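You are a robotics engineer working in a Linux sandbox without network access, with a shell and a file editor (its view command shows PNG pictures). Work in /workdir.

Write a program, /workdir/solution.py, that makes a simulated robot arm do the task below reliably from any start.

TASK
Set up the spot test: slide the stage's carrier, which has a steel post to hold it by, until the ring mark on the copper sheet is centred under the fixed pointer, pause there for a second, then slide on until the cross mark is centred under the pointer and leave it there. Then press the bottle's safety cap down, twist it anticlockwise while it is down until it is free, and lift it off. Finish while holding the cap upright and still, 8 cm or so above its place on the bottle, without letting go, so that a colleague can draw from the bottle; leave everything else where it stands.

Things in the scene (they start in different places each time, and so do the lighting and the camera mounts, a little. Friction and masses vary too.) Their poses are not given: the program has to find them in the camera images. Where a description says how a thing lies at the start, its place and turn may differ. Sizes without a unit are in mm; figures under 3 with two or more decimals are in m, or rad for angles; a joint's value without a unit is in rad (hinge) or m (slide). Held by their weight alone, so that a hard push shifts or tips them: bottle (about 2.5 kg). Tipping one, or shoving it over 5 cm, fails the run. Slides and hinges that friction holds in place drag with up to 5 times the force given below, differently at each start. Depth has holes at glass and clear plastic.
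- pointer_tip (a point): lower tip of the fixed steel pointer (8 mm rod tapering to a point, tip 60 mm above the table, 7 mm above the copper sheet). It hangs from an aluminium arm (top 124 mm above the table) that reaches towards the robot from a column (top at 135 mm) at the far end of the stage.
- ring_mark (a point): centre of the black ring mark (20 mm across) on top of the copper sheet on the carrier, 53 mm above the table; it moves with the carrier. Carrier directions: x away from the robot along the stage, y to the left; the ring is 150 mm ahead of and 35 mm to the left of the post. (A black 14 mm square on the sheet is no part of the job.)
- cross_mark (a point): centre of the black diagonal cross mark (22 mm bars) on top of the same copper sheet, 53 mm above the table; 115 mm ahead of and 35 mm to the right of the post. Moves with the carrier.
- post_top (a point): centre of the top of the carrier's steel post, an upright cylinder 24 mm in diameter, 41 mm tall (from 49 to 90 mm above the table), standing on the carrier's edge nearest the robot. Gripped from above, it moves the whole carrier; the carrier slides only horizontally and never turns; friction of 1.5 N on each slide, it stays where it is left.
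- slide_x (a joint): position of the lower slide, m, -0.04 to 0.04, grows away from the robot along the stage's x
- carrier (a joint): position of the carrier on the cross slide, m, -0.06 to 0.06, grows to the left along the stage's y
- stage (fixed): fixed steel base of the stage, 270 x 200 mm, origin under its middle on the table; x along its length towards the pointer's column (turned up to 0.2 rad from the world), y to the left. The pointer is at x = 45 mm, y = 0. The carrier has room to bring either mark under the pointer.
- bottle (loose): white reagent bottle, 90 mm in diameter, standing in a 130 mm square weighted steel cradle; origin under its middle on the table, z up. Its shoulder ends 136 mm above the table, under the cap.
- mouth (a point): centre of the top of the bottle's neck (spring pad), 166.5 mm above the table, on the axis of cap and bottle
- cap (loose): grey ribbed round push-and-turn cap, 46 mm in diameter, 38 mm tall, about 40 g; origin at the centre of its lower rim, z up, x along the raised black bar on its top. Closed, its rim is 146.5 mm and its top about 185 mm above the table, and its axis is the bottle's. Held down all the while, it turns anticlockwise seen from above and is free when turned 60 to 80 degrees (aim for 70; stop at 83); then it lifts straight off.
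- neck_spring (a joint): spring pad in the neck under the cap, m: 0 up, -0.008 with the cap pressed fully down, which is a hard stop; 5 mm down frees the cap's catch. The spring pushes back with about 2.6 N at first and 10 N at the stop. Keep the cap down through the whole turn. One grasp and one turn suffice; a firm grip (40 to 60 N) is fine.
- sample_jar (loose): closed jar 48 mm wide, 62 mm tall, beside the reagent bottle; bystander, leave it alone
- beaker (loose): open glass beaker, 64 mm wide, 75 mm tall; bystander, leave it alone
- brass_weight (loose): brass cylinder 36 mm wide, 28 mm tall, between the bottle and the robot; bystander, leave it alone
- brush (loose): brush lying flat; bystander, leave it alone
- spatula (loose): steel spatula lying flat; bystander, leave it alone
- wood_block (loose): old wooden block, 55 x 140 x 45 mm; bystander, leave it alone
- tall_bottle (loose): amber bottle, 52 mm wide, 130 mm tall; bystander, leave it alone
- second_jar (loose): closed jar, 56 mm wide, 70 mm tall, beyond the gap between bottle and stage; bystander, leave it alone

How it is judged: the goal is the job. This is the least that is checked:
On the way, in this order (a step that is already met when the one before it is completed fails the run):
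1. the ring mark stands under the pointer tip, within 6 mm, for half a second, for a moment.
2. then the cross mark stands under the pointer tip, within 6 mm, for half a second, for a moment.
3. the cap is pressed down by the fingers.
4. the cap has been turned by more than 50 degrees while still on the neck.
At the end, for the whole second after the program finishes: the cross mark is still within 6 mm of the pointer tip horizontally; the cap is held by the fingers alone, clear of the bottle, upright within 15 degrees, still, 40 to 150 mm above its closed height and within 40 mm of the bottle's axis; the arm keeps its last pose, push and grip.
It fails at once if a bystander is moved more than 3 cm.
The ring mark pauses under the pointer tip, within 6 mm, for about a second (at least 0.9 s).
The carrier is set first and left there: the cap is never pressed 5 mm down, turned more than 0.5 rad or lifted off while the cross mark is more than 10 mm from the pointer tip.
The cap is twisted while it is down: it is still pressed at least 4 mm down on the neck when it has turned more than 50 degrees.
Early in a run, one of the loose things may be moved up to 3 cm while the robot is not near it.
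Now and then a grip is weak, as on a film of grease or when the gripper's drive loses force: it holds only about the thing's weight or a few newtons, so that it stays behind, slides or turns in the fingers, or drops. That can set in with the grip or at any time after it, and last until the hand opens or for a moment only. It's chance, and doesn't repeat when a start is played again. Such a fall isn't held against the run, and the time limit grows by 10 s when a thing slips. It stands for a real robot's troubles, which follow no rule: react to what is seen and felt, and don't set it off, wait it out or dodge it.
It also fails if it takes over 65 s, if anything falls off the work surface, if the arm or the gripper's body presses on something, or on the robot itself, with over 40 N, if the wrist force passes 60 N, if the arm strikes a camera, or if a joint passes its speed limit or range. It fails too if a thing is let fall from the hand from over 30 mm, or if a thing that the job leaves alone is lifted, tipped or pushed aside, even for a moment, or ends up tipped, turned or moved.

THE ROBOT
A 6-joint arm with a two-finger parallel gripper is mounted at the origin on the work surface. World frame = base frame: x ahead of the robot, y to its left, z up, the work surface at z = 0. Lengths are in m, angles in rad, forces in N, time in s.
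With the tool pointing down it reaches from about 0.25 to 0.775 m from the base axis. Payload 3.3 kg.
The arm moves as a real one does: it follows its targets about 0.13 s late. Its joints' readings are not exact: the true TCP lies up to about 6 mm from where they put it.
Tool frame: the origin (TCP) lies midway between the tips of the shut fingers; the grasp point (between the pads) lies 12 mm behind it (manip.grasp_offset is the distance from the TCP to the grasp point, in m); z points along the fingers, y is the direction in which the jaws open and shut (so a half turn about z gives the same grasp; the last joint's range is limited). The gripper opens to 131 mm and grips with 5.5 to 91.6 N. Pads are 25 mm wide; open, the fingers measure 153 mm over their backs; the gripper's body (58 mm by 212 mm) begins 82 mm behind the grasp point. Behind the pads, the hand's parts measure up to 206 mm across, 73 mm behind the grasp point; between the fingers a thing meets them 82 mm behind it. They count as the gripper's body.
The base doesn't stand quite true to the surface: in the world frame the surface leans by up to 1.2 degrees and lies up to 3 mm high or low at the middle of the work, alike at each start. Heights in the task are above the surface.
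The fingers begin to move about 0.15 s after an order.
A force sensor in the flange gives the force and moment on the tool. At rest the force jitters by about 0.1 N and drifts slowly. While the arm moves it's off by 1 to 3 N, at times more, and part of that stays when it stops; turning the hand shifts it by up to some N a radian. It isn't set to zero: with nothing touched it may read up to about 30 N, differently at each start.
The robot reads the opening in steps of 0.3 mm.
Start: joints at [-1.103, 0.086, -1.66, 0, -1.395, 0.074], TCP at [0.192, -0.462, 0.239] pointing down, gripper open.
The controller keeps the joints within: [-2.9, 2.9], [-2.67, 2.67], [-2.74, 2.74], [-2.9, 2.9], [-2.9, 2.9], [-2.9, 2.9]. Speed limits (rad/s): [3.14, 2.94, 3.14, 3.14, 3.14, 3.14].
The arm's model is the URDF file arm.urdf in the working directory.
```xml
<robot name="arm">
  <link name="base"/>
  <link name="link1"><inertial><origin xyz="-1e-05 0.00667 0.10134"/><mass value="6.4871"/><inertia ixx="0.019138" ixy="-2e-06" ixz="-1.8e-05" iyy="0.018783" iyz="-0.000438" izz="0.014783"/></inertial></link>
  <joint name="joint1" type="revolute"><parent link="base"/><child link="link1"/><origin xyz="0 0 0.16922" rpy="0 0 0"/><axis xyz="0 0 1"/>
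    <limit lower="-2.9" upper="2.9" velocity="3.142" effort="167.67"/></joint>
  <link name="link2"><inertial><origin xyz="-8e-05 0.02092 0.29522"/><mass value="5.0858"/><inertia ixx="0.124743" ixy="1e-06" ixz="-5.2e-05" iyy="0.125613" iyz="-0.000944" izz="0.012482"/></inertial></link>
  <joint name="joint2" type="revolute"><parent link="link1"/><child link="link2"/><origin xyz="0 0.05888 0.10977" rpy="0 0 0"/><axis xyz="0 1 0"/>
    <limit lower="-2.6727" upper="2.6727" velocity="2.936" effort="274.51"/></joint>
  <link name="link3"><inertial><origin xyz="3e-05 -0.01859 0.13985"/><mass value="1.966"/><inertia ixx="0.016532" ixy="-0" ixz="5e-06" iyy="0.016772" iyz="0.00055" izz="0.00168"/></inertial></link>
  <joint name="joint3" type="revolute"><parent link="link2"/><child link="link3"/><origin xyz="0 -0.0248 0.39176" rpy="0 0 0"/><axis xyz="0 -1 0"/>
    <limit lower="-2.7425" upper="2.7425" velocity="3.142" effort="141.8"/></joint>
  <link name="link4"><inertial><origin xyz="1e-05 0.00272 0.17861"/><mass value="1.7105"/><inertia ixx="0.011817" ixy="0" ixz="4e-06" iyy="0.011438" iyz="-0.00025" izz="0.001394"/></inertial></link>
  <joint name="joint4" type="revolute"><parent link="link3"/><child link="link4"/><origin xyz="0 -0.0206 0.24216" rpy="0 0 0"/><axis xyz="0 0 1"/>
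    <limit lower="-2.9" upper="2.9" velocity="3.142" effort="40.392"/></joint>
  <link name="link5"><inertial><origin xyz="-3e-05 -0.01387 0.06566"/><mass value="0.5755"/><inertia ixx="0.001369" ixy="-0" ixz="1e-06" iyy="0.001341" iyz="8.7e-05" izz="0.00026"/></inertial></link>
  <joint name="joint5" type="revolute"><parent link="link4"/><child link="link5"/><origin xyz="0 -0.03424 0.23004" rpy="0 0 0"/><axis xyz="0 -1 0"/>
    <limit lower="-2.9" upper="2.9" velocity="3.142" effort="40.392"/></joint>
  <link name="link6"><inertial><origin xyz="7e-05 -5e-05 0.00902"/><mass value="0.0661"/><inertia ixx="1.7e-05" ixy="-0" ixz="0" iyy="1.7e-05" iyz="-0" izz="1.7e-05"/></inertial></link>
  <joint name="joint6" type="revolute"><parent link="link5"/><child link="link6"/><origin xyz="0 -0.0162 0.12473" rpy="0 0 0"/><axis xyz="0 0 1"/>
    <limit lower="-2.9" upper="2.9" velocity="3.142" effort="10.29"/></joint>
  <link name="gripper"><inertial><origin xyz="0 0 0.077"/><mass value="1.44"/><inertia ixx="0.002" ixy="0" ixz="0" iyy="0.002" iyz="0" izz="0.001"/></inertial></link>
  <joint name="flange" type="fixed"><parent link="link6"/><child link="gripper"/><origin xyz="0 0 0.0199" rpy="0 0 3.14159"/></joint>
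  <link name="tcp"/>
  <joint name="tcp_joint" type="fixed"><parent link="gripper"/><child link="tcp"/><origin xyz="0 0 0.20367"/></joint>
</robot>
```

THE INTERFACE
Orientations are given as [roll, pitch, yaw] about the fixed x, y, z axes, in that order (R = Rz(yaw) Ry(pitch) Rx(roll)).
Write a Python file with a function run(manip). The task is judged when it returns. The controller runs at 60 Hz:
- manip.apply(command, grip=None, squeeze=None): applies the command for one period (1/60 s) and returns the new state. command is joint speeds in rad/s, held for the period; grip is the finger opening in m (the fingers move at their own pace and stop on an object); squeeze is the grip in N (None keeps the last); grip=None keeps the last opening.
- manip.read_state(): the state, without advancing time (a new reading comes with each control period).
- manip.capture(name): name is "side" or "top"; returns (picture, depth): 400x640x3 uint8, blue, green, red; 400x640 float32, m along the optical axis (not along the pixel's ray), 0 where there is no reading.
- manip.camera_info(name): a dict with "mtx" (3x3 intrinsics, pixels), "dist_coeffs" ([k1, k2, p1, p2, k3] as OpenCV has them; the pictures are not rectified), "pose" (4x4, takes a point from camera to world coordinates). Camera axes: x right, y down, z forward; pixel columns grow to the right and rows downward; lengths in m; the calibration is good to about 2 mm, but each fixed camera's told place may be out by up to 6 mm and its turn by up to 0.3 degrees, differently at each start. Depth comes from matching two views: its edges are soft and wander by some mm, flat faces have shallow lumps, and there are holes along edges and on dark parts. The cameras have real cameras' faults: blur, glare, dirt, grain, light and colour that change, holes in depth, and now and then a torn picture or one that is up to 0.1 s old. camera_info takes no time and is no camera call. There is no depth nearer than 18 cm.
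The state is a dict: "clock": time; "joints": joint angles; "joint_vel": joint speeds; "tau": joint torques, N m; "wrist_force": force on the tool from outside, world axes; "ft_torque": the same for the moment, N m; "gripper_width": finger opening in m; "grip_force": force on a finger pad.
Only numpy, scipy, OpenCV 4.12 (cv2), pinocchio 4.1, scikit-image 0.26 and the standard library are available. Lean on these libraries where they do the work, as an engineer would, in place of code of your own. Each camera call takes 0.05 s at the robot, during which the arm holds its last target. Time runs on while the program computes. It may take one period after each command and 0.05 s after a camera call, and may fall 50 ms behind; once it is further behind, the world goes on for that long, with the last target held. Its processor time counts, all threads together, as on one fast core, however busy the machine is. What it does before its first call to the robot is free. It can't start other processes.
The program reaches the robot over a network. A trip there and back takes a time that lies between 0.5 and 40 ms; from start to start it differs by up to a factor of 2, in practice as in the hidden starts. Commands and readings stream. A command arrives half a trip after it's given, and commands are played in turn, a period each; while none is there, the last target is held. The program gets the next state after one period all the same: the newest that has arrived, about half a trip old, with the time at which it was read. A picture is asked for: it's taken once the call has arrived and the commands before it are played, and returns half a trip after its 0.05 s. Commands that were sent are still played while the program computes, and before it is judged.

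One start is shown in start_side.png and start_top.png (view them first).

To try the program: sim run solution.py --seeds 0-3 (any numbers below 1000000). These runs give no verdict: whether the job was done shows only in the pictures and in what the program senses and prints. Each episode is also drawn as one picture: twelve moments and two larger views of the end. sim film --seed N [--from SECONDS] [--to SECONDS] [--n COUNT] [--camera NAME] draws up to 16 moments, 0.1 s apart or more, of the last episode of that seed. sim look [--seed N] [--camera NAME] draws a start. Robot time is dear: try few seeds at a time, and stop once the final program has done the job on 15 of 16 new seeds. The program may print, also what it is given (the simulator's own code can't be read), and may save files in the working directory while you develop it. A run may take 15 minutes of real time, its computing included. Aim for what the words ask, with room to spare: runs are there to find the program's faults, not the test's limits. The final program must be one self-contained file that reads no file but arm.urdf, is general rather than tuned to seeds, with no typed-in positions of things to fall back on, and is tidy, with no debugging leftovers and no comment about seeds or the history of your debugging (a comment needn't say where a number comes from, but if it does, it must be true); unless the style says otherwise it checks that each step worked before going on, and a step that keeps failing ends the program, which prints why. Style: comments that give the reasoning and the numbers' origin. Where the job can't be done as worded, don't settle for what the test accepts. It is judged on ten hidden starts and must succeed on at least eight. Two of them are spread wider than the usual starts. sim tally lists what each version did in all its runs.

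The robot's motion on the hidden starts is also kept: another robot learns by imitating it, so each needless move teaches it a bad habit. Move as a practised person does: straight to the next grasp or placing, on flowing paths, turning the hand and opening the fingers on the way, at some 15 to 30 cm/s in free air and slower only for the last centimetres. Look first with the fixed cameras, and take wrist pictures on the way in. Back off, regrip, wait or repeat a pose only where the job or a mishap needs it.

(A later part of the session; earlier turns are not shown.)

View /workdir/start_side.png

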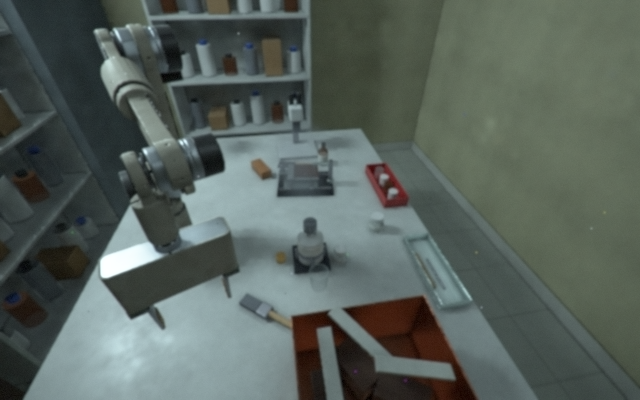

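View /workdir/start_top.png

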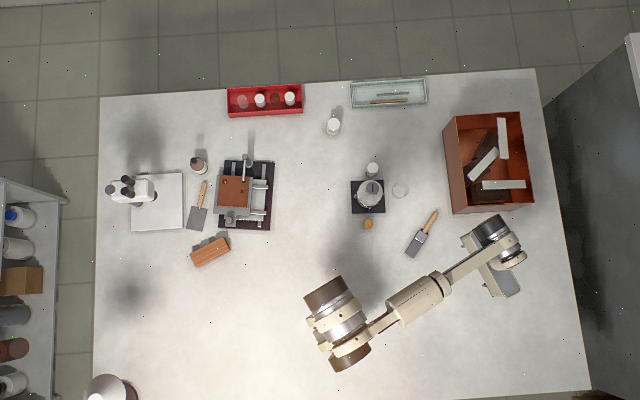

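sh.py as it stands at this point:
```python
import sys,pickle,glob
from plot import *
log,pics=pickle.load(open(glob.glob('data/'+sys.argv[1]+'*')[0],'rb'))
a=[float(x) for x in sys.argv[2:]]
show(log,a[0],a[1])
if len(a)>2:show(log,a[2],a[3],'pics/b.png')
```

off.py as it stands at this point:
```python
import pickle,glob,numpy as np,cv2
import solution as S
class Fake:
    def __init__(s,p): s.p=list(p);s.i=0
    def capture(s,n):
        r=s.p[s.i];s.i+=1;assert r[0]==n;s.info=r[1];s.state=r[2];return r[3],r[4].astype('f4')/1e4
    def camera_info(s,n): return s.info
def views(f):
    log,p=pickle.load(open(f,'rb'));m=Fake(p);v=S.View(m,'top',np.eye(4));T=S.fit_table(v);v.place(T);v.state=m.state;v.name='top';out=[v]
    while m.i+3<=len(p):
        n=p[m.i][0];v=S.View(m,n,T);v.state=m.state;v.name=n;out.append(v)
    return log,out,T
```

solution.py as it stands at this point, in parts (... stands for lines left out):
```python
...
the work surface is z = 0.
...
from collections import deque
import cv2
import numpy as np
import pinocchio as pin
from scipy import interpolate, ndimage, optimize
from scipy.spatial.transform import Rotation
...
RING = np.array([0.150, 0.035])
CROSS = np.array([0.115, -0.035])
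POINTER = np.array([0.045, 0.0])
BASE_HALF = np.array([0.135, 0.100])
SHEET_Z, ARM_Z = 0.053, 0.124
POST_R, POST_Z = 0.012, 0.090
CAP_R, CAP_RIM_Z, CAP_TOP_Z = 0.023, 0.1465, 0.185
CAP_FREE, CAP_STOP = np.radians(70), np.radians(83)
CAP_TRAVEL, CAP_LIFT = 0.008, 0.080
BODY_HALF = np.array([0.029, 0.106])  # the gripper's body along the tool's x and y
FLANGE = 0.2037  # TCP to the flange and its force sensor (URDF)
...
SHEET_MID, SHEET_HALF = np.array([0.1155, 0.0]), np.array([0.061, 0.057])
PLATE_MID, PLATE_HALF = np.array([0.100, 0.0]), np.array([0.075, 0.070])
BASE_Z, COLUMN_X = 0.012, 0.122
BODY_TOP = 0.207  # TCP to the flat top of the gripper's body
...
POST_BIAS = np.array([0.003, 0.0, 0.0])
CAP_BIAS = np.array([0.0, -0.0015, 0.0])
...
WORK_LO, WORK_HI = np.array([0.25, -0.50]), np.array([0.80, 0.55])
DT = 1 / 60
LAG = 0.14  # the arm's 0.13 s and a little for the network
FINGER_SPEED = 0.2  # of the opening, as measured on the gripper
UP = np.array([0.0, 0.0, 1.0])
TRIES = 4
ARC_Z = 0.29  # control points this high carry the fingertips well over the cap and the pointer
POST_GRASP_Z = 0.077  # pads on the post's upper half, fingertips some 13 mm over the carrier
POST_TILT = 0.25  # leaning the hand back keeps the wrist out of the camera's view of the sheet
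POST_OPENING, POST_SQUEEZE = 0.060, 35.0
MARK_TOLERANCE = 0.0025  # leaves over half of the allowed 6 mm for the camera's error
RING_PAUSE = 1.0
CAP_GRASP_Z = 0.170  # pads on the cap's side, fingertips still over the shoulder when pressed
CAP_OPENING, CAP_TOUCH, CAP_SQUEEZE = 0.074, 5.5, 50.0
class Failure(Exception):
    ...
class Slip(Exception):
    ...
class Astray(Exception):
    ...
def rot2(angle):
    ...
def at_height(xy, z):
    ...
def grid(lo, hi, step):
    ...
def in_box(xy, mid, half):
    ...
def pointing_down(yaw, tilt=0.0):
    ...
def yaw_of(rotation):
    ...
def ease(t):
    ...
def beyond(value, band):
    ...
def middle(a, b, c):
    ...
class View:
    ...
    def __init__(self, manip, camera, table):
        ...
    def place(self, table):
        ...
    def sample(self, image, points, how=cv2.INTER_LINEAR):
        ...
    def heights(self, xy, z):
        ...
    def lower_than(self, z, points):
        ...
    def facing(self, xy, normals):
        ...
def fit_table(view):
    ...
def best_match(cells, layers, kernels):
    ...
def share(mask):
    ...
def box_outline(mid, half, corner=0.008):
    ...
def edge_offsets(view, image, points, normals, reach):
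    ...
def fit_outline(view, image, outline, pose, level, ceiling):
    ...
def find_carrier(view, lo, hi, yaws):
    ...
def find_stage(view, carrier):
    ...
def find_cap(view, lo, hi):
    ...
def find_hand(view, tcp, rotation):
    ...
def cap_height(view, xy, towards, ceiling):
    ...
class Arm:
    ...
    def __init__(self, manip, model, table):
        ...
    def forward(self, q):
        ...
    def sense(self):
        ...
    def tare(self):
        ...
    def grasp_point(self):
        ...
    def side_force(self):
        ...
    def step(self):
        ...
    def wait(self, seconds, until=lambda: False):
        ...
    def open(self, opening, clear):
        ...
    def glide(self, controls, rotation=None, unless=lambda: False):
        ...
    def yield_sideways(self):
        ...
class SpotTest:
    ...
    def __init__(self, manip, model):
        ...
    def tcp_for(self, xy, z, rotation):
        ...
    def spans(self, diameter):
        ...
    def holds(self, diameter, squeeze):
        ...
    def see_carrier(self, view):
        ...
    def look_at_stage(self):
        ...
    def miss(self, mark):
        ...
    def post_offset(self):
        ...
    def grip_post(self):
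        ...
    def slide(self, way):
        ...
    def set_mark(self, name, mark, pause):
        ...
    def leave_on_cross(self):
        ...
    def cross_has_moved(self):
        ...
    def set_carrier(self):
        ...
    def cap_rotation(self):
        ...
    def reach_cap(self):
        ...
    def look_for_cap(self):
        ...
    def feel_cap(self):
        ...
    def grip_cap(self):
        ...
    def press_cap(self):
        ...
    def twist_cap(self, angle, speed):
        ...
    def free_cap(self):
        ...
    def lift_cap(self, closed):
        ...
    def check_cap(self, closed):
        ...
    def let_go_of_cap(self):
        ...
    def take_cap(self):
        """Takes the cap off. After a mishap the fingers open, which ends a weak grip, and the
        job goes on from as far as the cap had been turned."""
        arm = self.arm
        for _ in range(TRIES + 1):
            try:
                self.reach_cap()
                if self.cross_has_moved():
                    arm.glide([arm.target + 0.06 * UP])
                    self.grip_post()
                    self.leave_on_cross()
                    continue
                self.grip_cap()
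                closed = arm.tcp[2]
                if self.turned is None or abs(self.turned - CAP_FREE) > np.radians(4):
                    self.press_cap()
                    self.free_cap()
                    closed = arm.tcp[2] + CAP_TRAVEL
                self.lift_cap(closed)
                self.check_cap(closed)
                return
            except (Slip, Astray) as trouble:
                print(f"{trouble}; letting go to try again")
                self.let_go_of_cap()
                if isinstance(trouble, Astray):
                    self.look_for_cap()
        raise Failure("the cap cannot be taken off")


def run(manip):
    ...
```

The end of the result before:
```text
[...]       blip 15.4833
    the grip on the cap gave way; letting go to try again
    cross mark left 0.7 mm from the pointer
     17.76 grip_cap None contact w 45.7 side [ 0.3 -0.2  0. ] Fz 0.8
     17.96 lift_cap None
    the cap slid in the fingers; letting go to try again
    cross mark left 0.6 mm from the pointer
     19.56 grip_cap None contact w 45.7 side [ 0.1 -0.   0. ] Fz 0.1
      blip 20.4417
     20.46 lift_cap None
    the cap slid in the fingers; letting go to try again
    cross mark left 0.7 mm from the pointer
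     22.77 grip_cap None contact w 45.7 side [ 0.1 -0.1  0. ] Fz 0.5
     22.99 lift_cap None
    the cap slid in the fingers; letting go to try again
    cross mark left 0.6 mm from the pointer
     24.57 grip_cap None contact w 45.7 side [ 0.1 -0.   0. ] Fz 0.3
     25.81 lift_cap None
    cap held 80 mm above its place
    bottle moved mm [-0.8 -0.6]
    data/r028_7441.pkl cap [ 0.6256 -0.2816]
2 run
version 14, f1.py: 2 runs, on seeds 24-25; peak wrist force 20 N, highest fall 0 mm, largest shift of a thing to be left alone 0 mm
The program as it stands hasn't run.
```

```bash
cd /workdir; python3 sh.py r028 17 24
```

View /workdir/pics/a.png

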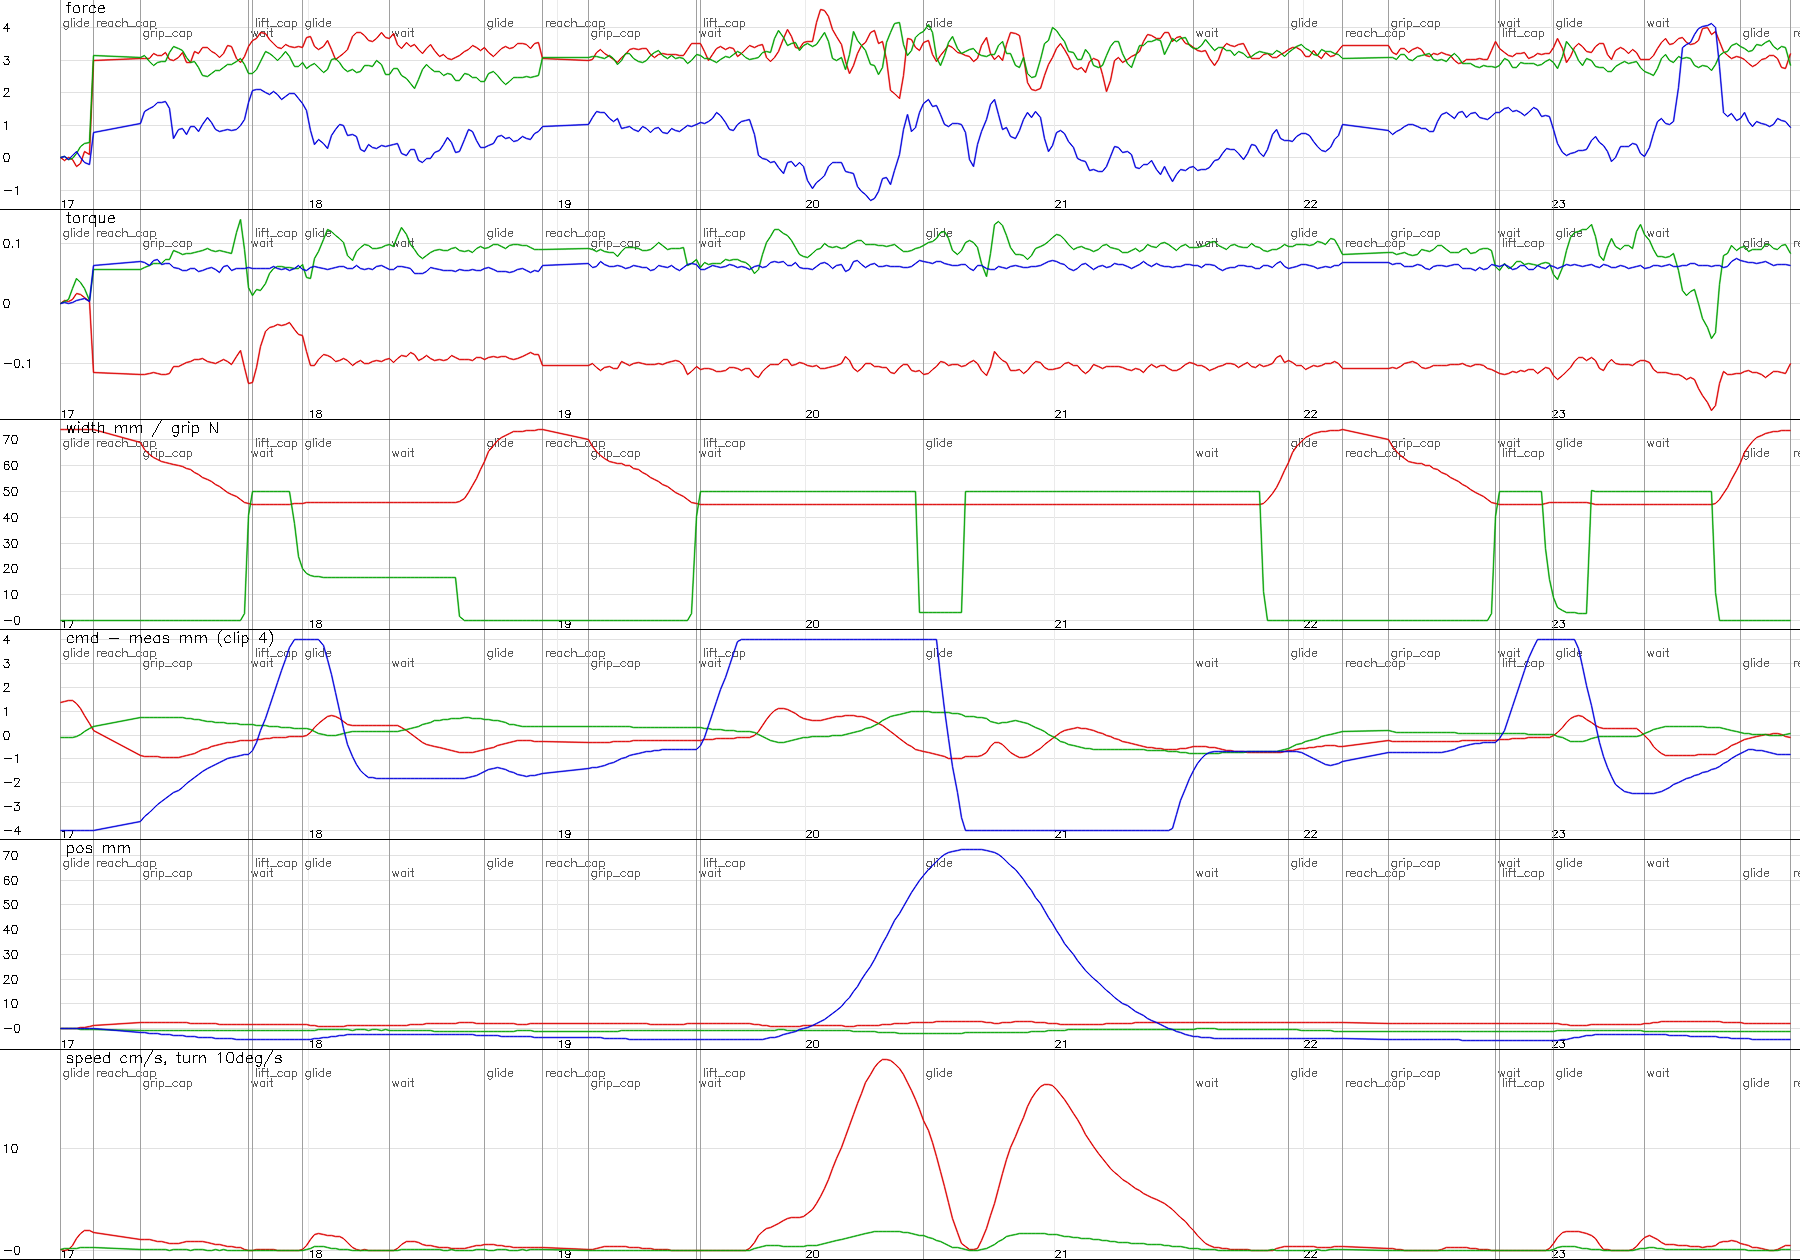

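```bash
cd /workdir; sed -i 's/for _ in range(TRIES + 1):/for _ in range(2 * TRIES):/' solution.py; sim run solution.py --seeds 300-315 | grep -v "printed:" > final.txt; grep -v drawn final.txt; sim tally | tail -2; grep drawn final.txt | head -20
```

```text
seed 300: ran (18.04 s, 0.23 s of it while the program computed)
  peaks (forces smoothed over 0.04 s; joint_speed as a share of its limit): {'wrist_N': 23.02, 'joint_speed': 0.44}
    ring mark 0.9 mm from the pointer
    cross mark 1.0 mm from the pointer
    cross mark left 0.5 mm from the pointer
    cap held 80 mm above its place
seed 301: ran (18.22 s, 0.23 s of it while the program computed)
  peaks (forces smoothed over 0.04 s; joint_speed as a share of its limit): {'wrist_N': 31.69, 'joint_speed': 0.44}
    ring mark 0.5 mm from the pointer
    cross mark 0.4 mm from the pointer
    cross mark left 0.2 mm from the pointer
    cap held 78 mm above its place
seed 302: ran (17.18 s, 0.25 s of it while the program computed)
  peaks (forces smoothed over 0.04 s; joint_speed as a share of its limit): {'wrist_N': 31.87, 'joint_speed': 0.44}
    ring mark 1.3 mm from the pointer
    cross mark 0.7 mm from the pointer
    cross mark left 0.2 mm from the pointer
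    cap held 78 mm above its place
seed 303: ran (18.18 s, 0.23 s of it while the program computed)
  peaks (forces smoothed over 0.04 s; joint_speed as a share of its limit): {'wrist_N': 17.66, 'joint_speed': 0.44}
    ring mark 0.7 mm from the pointer
    cross mark 0.7 mm from the pointer
    cross mark left 0.3 mm from the pointer
    cap held 77 mm above its place
seed 304: ran (17.82 s, 0.23 s of it while the program computed)
  peaks (forces smoothed over 0.04 s; joint_speed as a share of its limit): {'wrist_N': 15.7, 'joint_speed': 0.44}
    ring mark 0.3 mm from the pointer
    cross mark 0.6 mm from the pointer
    cross mark left 0.3 mm from the pointer
    cap held 80 mm above its place
seed 305: ran (18.27 s, 0.23 s of it while the program computed)
  peaks (forces smoothed over 0.04 s; joint_speed as a share of its limit): {'wrist_N': 21.94, 'joint_speed': 0.44}
    ring mark 1.8 mm from the pointer
    cross mark 0.3 mm from the pointer
    cross mark left 0.2 mm from the pointer
    cap held 78 mm above its place
seed 306: ran (17.62 s, 0.24 s of it while the program computed)
  peaks (forces smoothed over 0.04 s; joint_speed as a share of its limit): {'wrist_N': 28.72, 'joint_speed': 0.44}
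    ring mark 0.6 mm from the pointer
    cross mark 0.2 mm from the pointer
    cross mark left 0.2 mm from the pointer
    cap held 80 mm above its place
seed 307: ran (17.63 s, 0.21 s of it while the program computed)
  peaks (forces smoothed over 0.04 s; joint_speed as a share of its limit): {'wrist_N': 32.51, 'joint_speed': 0.44}
    ring mark 0.4 mm from the pointer
    cross mark 0.4 mm from the pointer
    cross mark left 0.5 mm from the pointer
    cap held 79 mm above its place
seed 308: ran (18.16 s, 0.23 s of it while the program computed)
  peaks (forces smoothed over 0.04 s; joint_speed as a share of its limit): {'wrist_N': 21.39, 'joint_speed': 0.44}
    ring mark 0.5 mm from the pointer
    cross mark 0.7 mm from the pointer
    cross mark left 0.5 mm from the pointer
    cap held 79 mm above its place
seed 309: ran (18.17 s, 0.23 s of it while the program computed)
  peaks (forces smoothed over 0.04 s; joint_speed as a share of its limit): {'wrist_N': 34.51, 'joint_speed': 0.44}
    ring mark 0.6 mm from the pointer
    cross mark 0.9 mm from the pointer
    cross mark left 0.5 mm from the pointer
    cap held 81 mm above its place
seed 310: ran (17.84 s, 0.23 s of it while the program computed)
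  peaks (forces smoothed over 0.04 s; joint_speed as a share of its limit): {'wrist_N': 26.76, 'joint_speed': 0.43}
    ring mark 0.6 mm from the pointer
    cross mark 1.1 mm from the pointer
    cross mark left 0.9 mm from the pointer
    cap held 80 mm above its place
seed 311: ran (18.52 s, 0.23 s of it while the program computed)
  peaks (forces smoothed over 0.04 s; joint_speed as a share of its limit): {'wrist_N': 30.14, 'joint_speed': 0.43}
    ring mark 1.5 mm from the pointer
    cross mark 0.5 mm from the pointer
    cross mark left 0.7 mm from the pointer
    cap held 80 mm above its place
seed 312: ran (17.91 s, 0.23 s of it while the program computed)
  peaks (forces smoothed over 0.04 s; joint_speed as a share of its limit): {'wrist_N': 26.91, 'joint_speed': 0.44}
    ring mark 0.6 mm from the pointer
    cross mark 0.7 mm from the pointer
    cross mark left 0.3 mm from the pointer
    cap held 80 mm above its place
seed 313: ran (17.79 s, 0.22 s of it while the program computed)
  peaks (forces smoothed over 0.04 s; joint_speed as a share of its limit): {'wrist_N': 18.92, 'joint_speed': 0.44}
    ring mark 0.5 mm from the pointer
    cross mark 0.8 mm from the pointer
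    cross mark left 0.4 mm from the pointer
    cap held 79 mm above its place
seed 314: ran (17.77 s, 0.23 s of it while the program computed)
  peaks (forces smoothed over 0.04 s; joint_speed as a share of its limit): {'wrist_N': 18.41, 'joint_speed': 0.44}
    ring mark 0.5 mm from the pointer
    cross mark 1.3 mm from the pointer
    cross mark left 1.1 mm from the pointer
    cap held 79 mm above its place
seed 315: ran (20.41 s, 0.23 s of it while the program computed)
  peaks (forces smoothed over 0.04 s; joint_speed as a share of its limit): {'wrist_N': 17.36, 'joint_speed': 0.44}
    ring mark 0.7 mm from the pointer
    cross mark 0.5 mm from the pointer
    cross mark left 0.2 mm from the pointer
    the grip on the cap gave way; letting go to try again
    cross mark left 0.3 mm from the pointer
    cap held 80 mm above its place
16 run
version 14, f1.py: 2 runs, on seeds 24-25; peak wrist force 20 N, highest fall 0 mm, largest shift of a thing to be left alone 0 mm
version 15, solution.py as it stands: 16 runs, on seeds 300-315; peak wrist force 34 N, highest fall 0 mm, largest shift of a thing to be left alone 0 mm
seed 300 drawn, picture: /workdir/pics/film_90_300.png
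seed 301 drawn, picture: /workdir/pics/film_90_301.png
seed 302 drawn, picture: /workdir/pics/film_90_302.png
seed 303 drawn, picture: /workdir/pics/film_90_303.png
seed 304 drawn, picture: /workdir/pics/film_90_304.png
seed 305 drawn, picture: /workdir/pics/film_90_305.png
seed 306 drawn, picture: /workdir/pics/film_90_306.png
seed 307 drawn, picture: /workdir/pics/film_90_307.png
seed 308 drawn, picture: /workdir/pics/film_90_308.png
seed 309 drawn, picture: /workdir/pics/film_90_309.png
seed 310 drawn, picture: /workdir/pics/film_90_310.png
seed 311 drawn, picture: /workdir/pics/film_90_311.png
seed 312 drawn, picture: /workdir/pics/film_90_312.png
seed 313 drawn, picture: /workdir/pics/film_90_313.png
seed 314 drawn, picture: /workdir/pics/film_90_314.png
seed 315 drawn, picture: /workdir/pics/film_90_315.png
```

```bash
cd /workdir; cat > t12.py <<'E'
from off import *
rows=[[],[]]
for r in('r021','r022','r023','r024','r025','r027'):
    log,vs,T=views(glob.glob('data/'+r+'*')[0]) if 0 else (None,None,None)
    log,p=pickle.load(open(glob.glob('data/'+r+'*')[0],'rb'));m=Fake(p);v0=S.View(m,'top',np.eye(4));T=S.fit_table(v0);v0.place(T)
    st=S.find_stage(v0,S.find_carrier(v0,S.WORK_LO,S.WORK_HI,np.arange(-1,1.01,.1)));vs=[S.View(m,'top',T) for i in range(4)]
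    for row,v in zip(rows,(vs[1],vs[3])):
        g=S.grid((.005,-.04),(.085,.04),.00025)[::-1,::-1][:320,:320]
        im=v.sample(v.colour,S.at_height(g@S.rot2(st[2]).T+st[:2],.053),2).clip(0,255).astype('u1').copy();cv2.circle(im,(160,160),24,(0,255,0));row.append(im)
cv2.imwrite('pics/a.png',np.vstack([np.hstack(r) for r in rows]))
E
python3 t12.py; mkdir -p scratch; mv t[0-9]*.py v[0-9].py f[12].py exp1.py cap.py dev.py see.py sal.py idn.py sh.py off.py lib.py plot.py harness.py faults.py blip.py cmap.txt final.txt data scratch/; rm -rf __pycache__; ls; sed -n 1,75p solution.py
```

View /workdir/pics/a.png

View /workdir/pics/film_90_315.png

```text
arm.urdf
pics
scratch
solution.py
start_side.png
start_top.png
"""Spot test: ring and then cross under the pointer, then the safety cap off the bottle.

The top camera finds the stage, its carrier and the cap, and also the hand itself, which
ties the camera to the arm. The carrier is slid by its post and checked by camera at each
mark. The cap is gripped, pressed, twisted and lifted by feel.

Positions are in metres in the table frame: the world frame, leaned and shifted so that
the work surface is z = 0.
"""
from collections import deque

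import cv2
import numpy as np
import pinocchio as pin
from scipy import interpolate, ndimage, optimize
from scipy.spatial.transform import Rotation

cv2.setNumThreads(1)

# From the task's description. Carrier frame: origin under the post. Stage frame: origin
# under the middle of the base. Both have the stage's axes.
RING = np.array([0.150, 0.035])
CROSS = np.array([0.115, -0.035])
POINTER = np.array([0.045, 0.0])
BASE_HALF = np.array([0.135, 0.100])
SHEET_Z, ARM_Z = 0.053, 0.124
POST_R, POST_Z = 0.012, 0.090
CAP_R, CAP_RIM_Z, CAP_TOP_Z = 0.023, 0.1465, 0.185
CAP_FREE, CAP_STOP = np.radians(70), np.radians(83)
CAP_TRAVEL, CAP_LIFT = 0.008, 0.080
BODY_HALF = np.array([0.029, 0.106])  # the gripper's body along the tool's x and y
FLANGE = 0.2037  # TCP to the flange and its force sensor (URDF)

# Shapes that the description leaves out, read off the top camera's pictures and depth.
SHEET_MID, SHEET_HALF = np.array([0.1155, 0.0]), np.array([0.061, 0.057])
PLATE_MID, PLATE_HALF = np.array([0.100, 0.0]), np.array([0.075, 0.070])
BASE_Z, COLUMN_X = 0.012, 0.122
BODY_TOP = 0.207  # TCP to the flat top of the gripper's body

# What the camera-to-arm shift (see SpotTest) turns out to differ by, on average on this
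# robot, from its estimate for the post and for the cap.
POST_BIAS = np.array([0.003, 0.0, 0.0])
CAP_BIAS = np.array([0.0, -0.0015, 0.0])

# Things are searched for wherever the arm could work on them.
WORK_LO, WORK_HI = np.array([0.25, -0.50]), np.array([0.80, 0.55])

DT = 1 / 60
LAG = 0.14  # the arm's 0.13 s and a little for the network
FINGER_SPEED = 0.2  # of the opening, as measured on the gripper
UP = np.array([0.0, 0.0, 1.0])
TRIES = 4

ARC_Z = 0.29  # control points this high carry the fingertips well over the cap and the pointer
POST_GRASP_Z = 0.077  # pads on the post's upper half, fingertips some 13 mm over the carrier
POST_TILT = 0.25  # leaning the hand back keeps the wrist out of the camera's view of the sheet
POST_OPENING, POST_SQUEEZE = 0.060, 35.0
MARK_TOLERANCE = 0.0025  # leaves over half of the allowed 6 mm for the camera's error
RING_PAUSE = 1.0
CAP_GRASP_Z = 0.170  # pads on the cap's side, fingertips still over the shoulder when pressed
CAP_OPENING, CAP_TOUCH, CAP_SQUEEZE = 0.074, 5.5, 50.0


class Failure(Exception):
    """A step cannot be done; the message says why."""


class Slip(Exception):
    """The cap did not follow the fingers; a new grip in the same place may mend that."""


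class Astray(Exception):
    """The cap is not where it was thought to be."""
```

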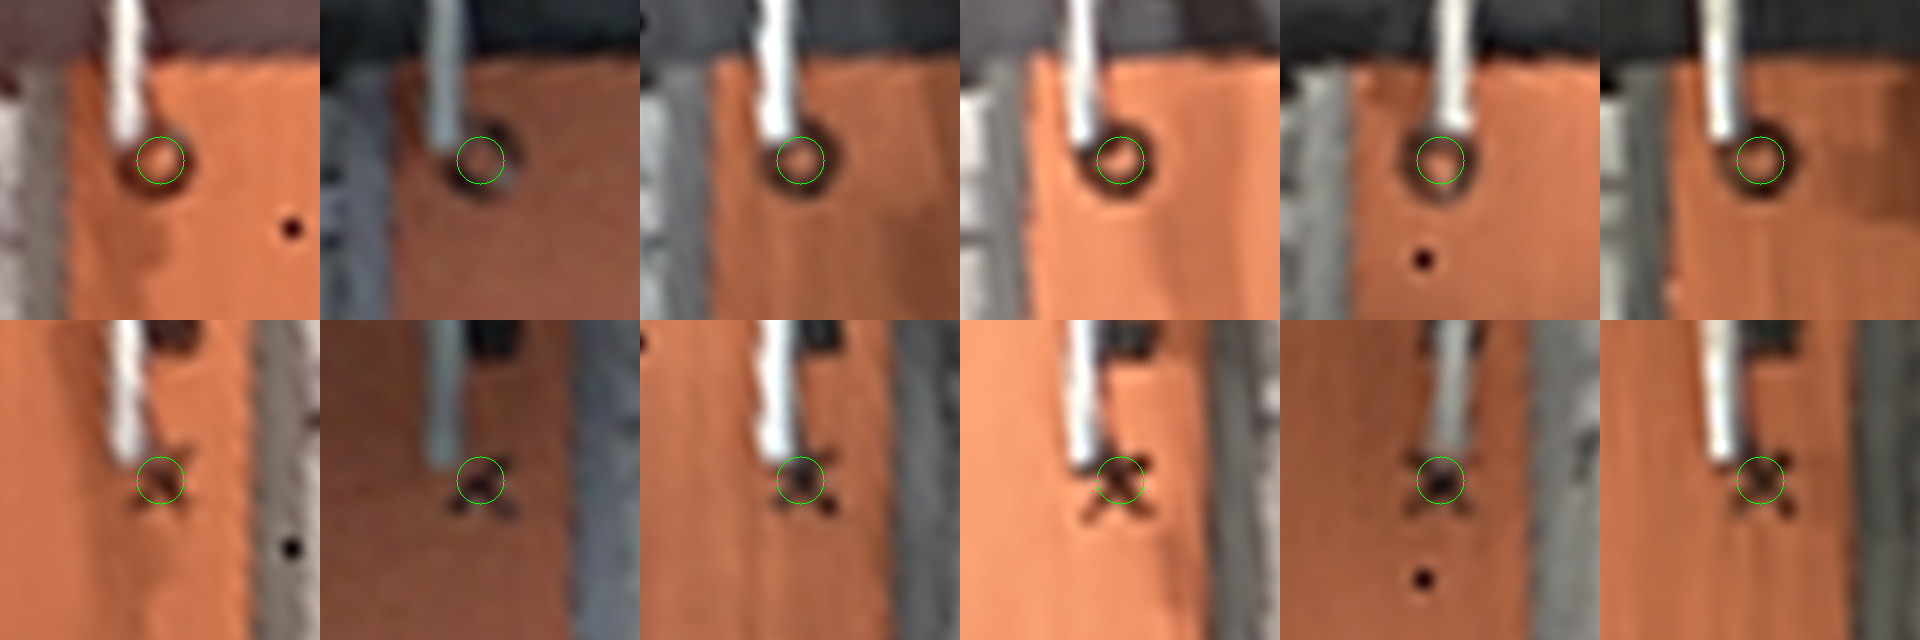

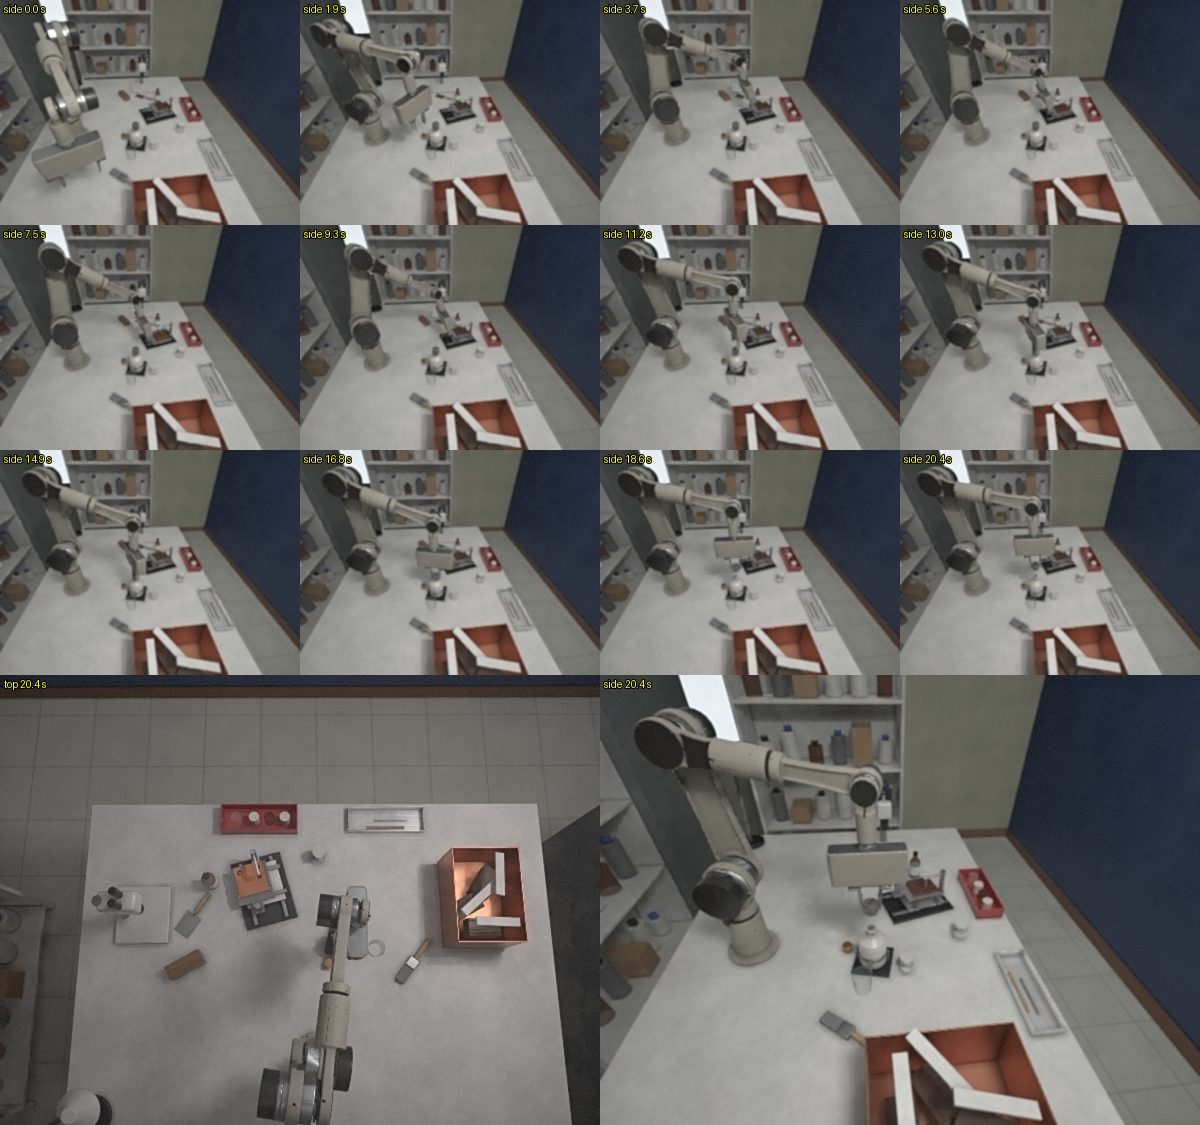

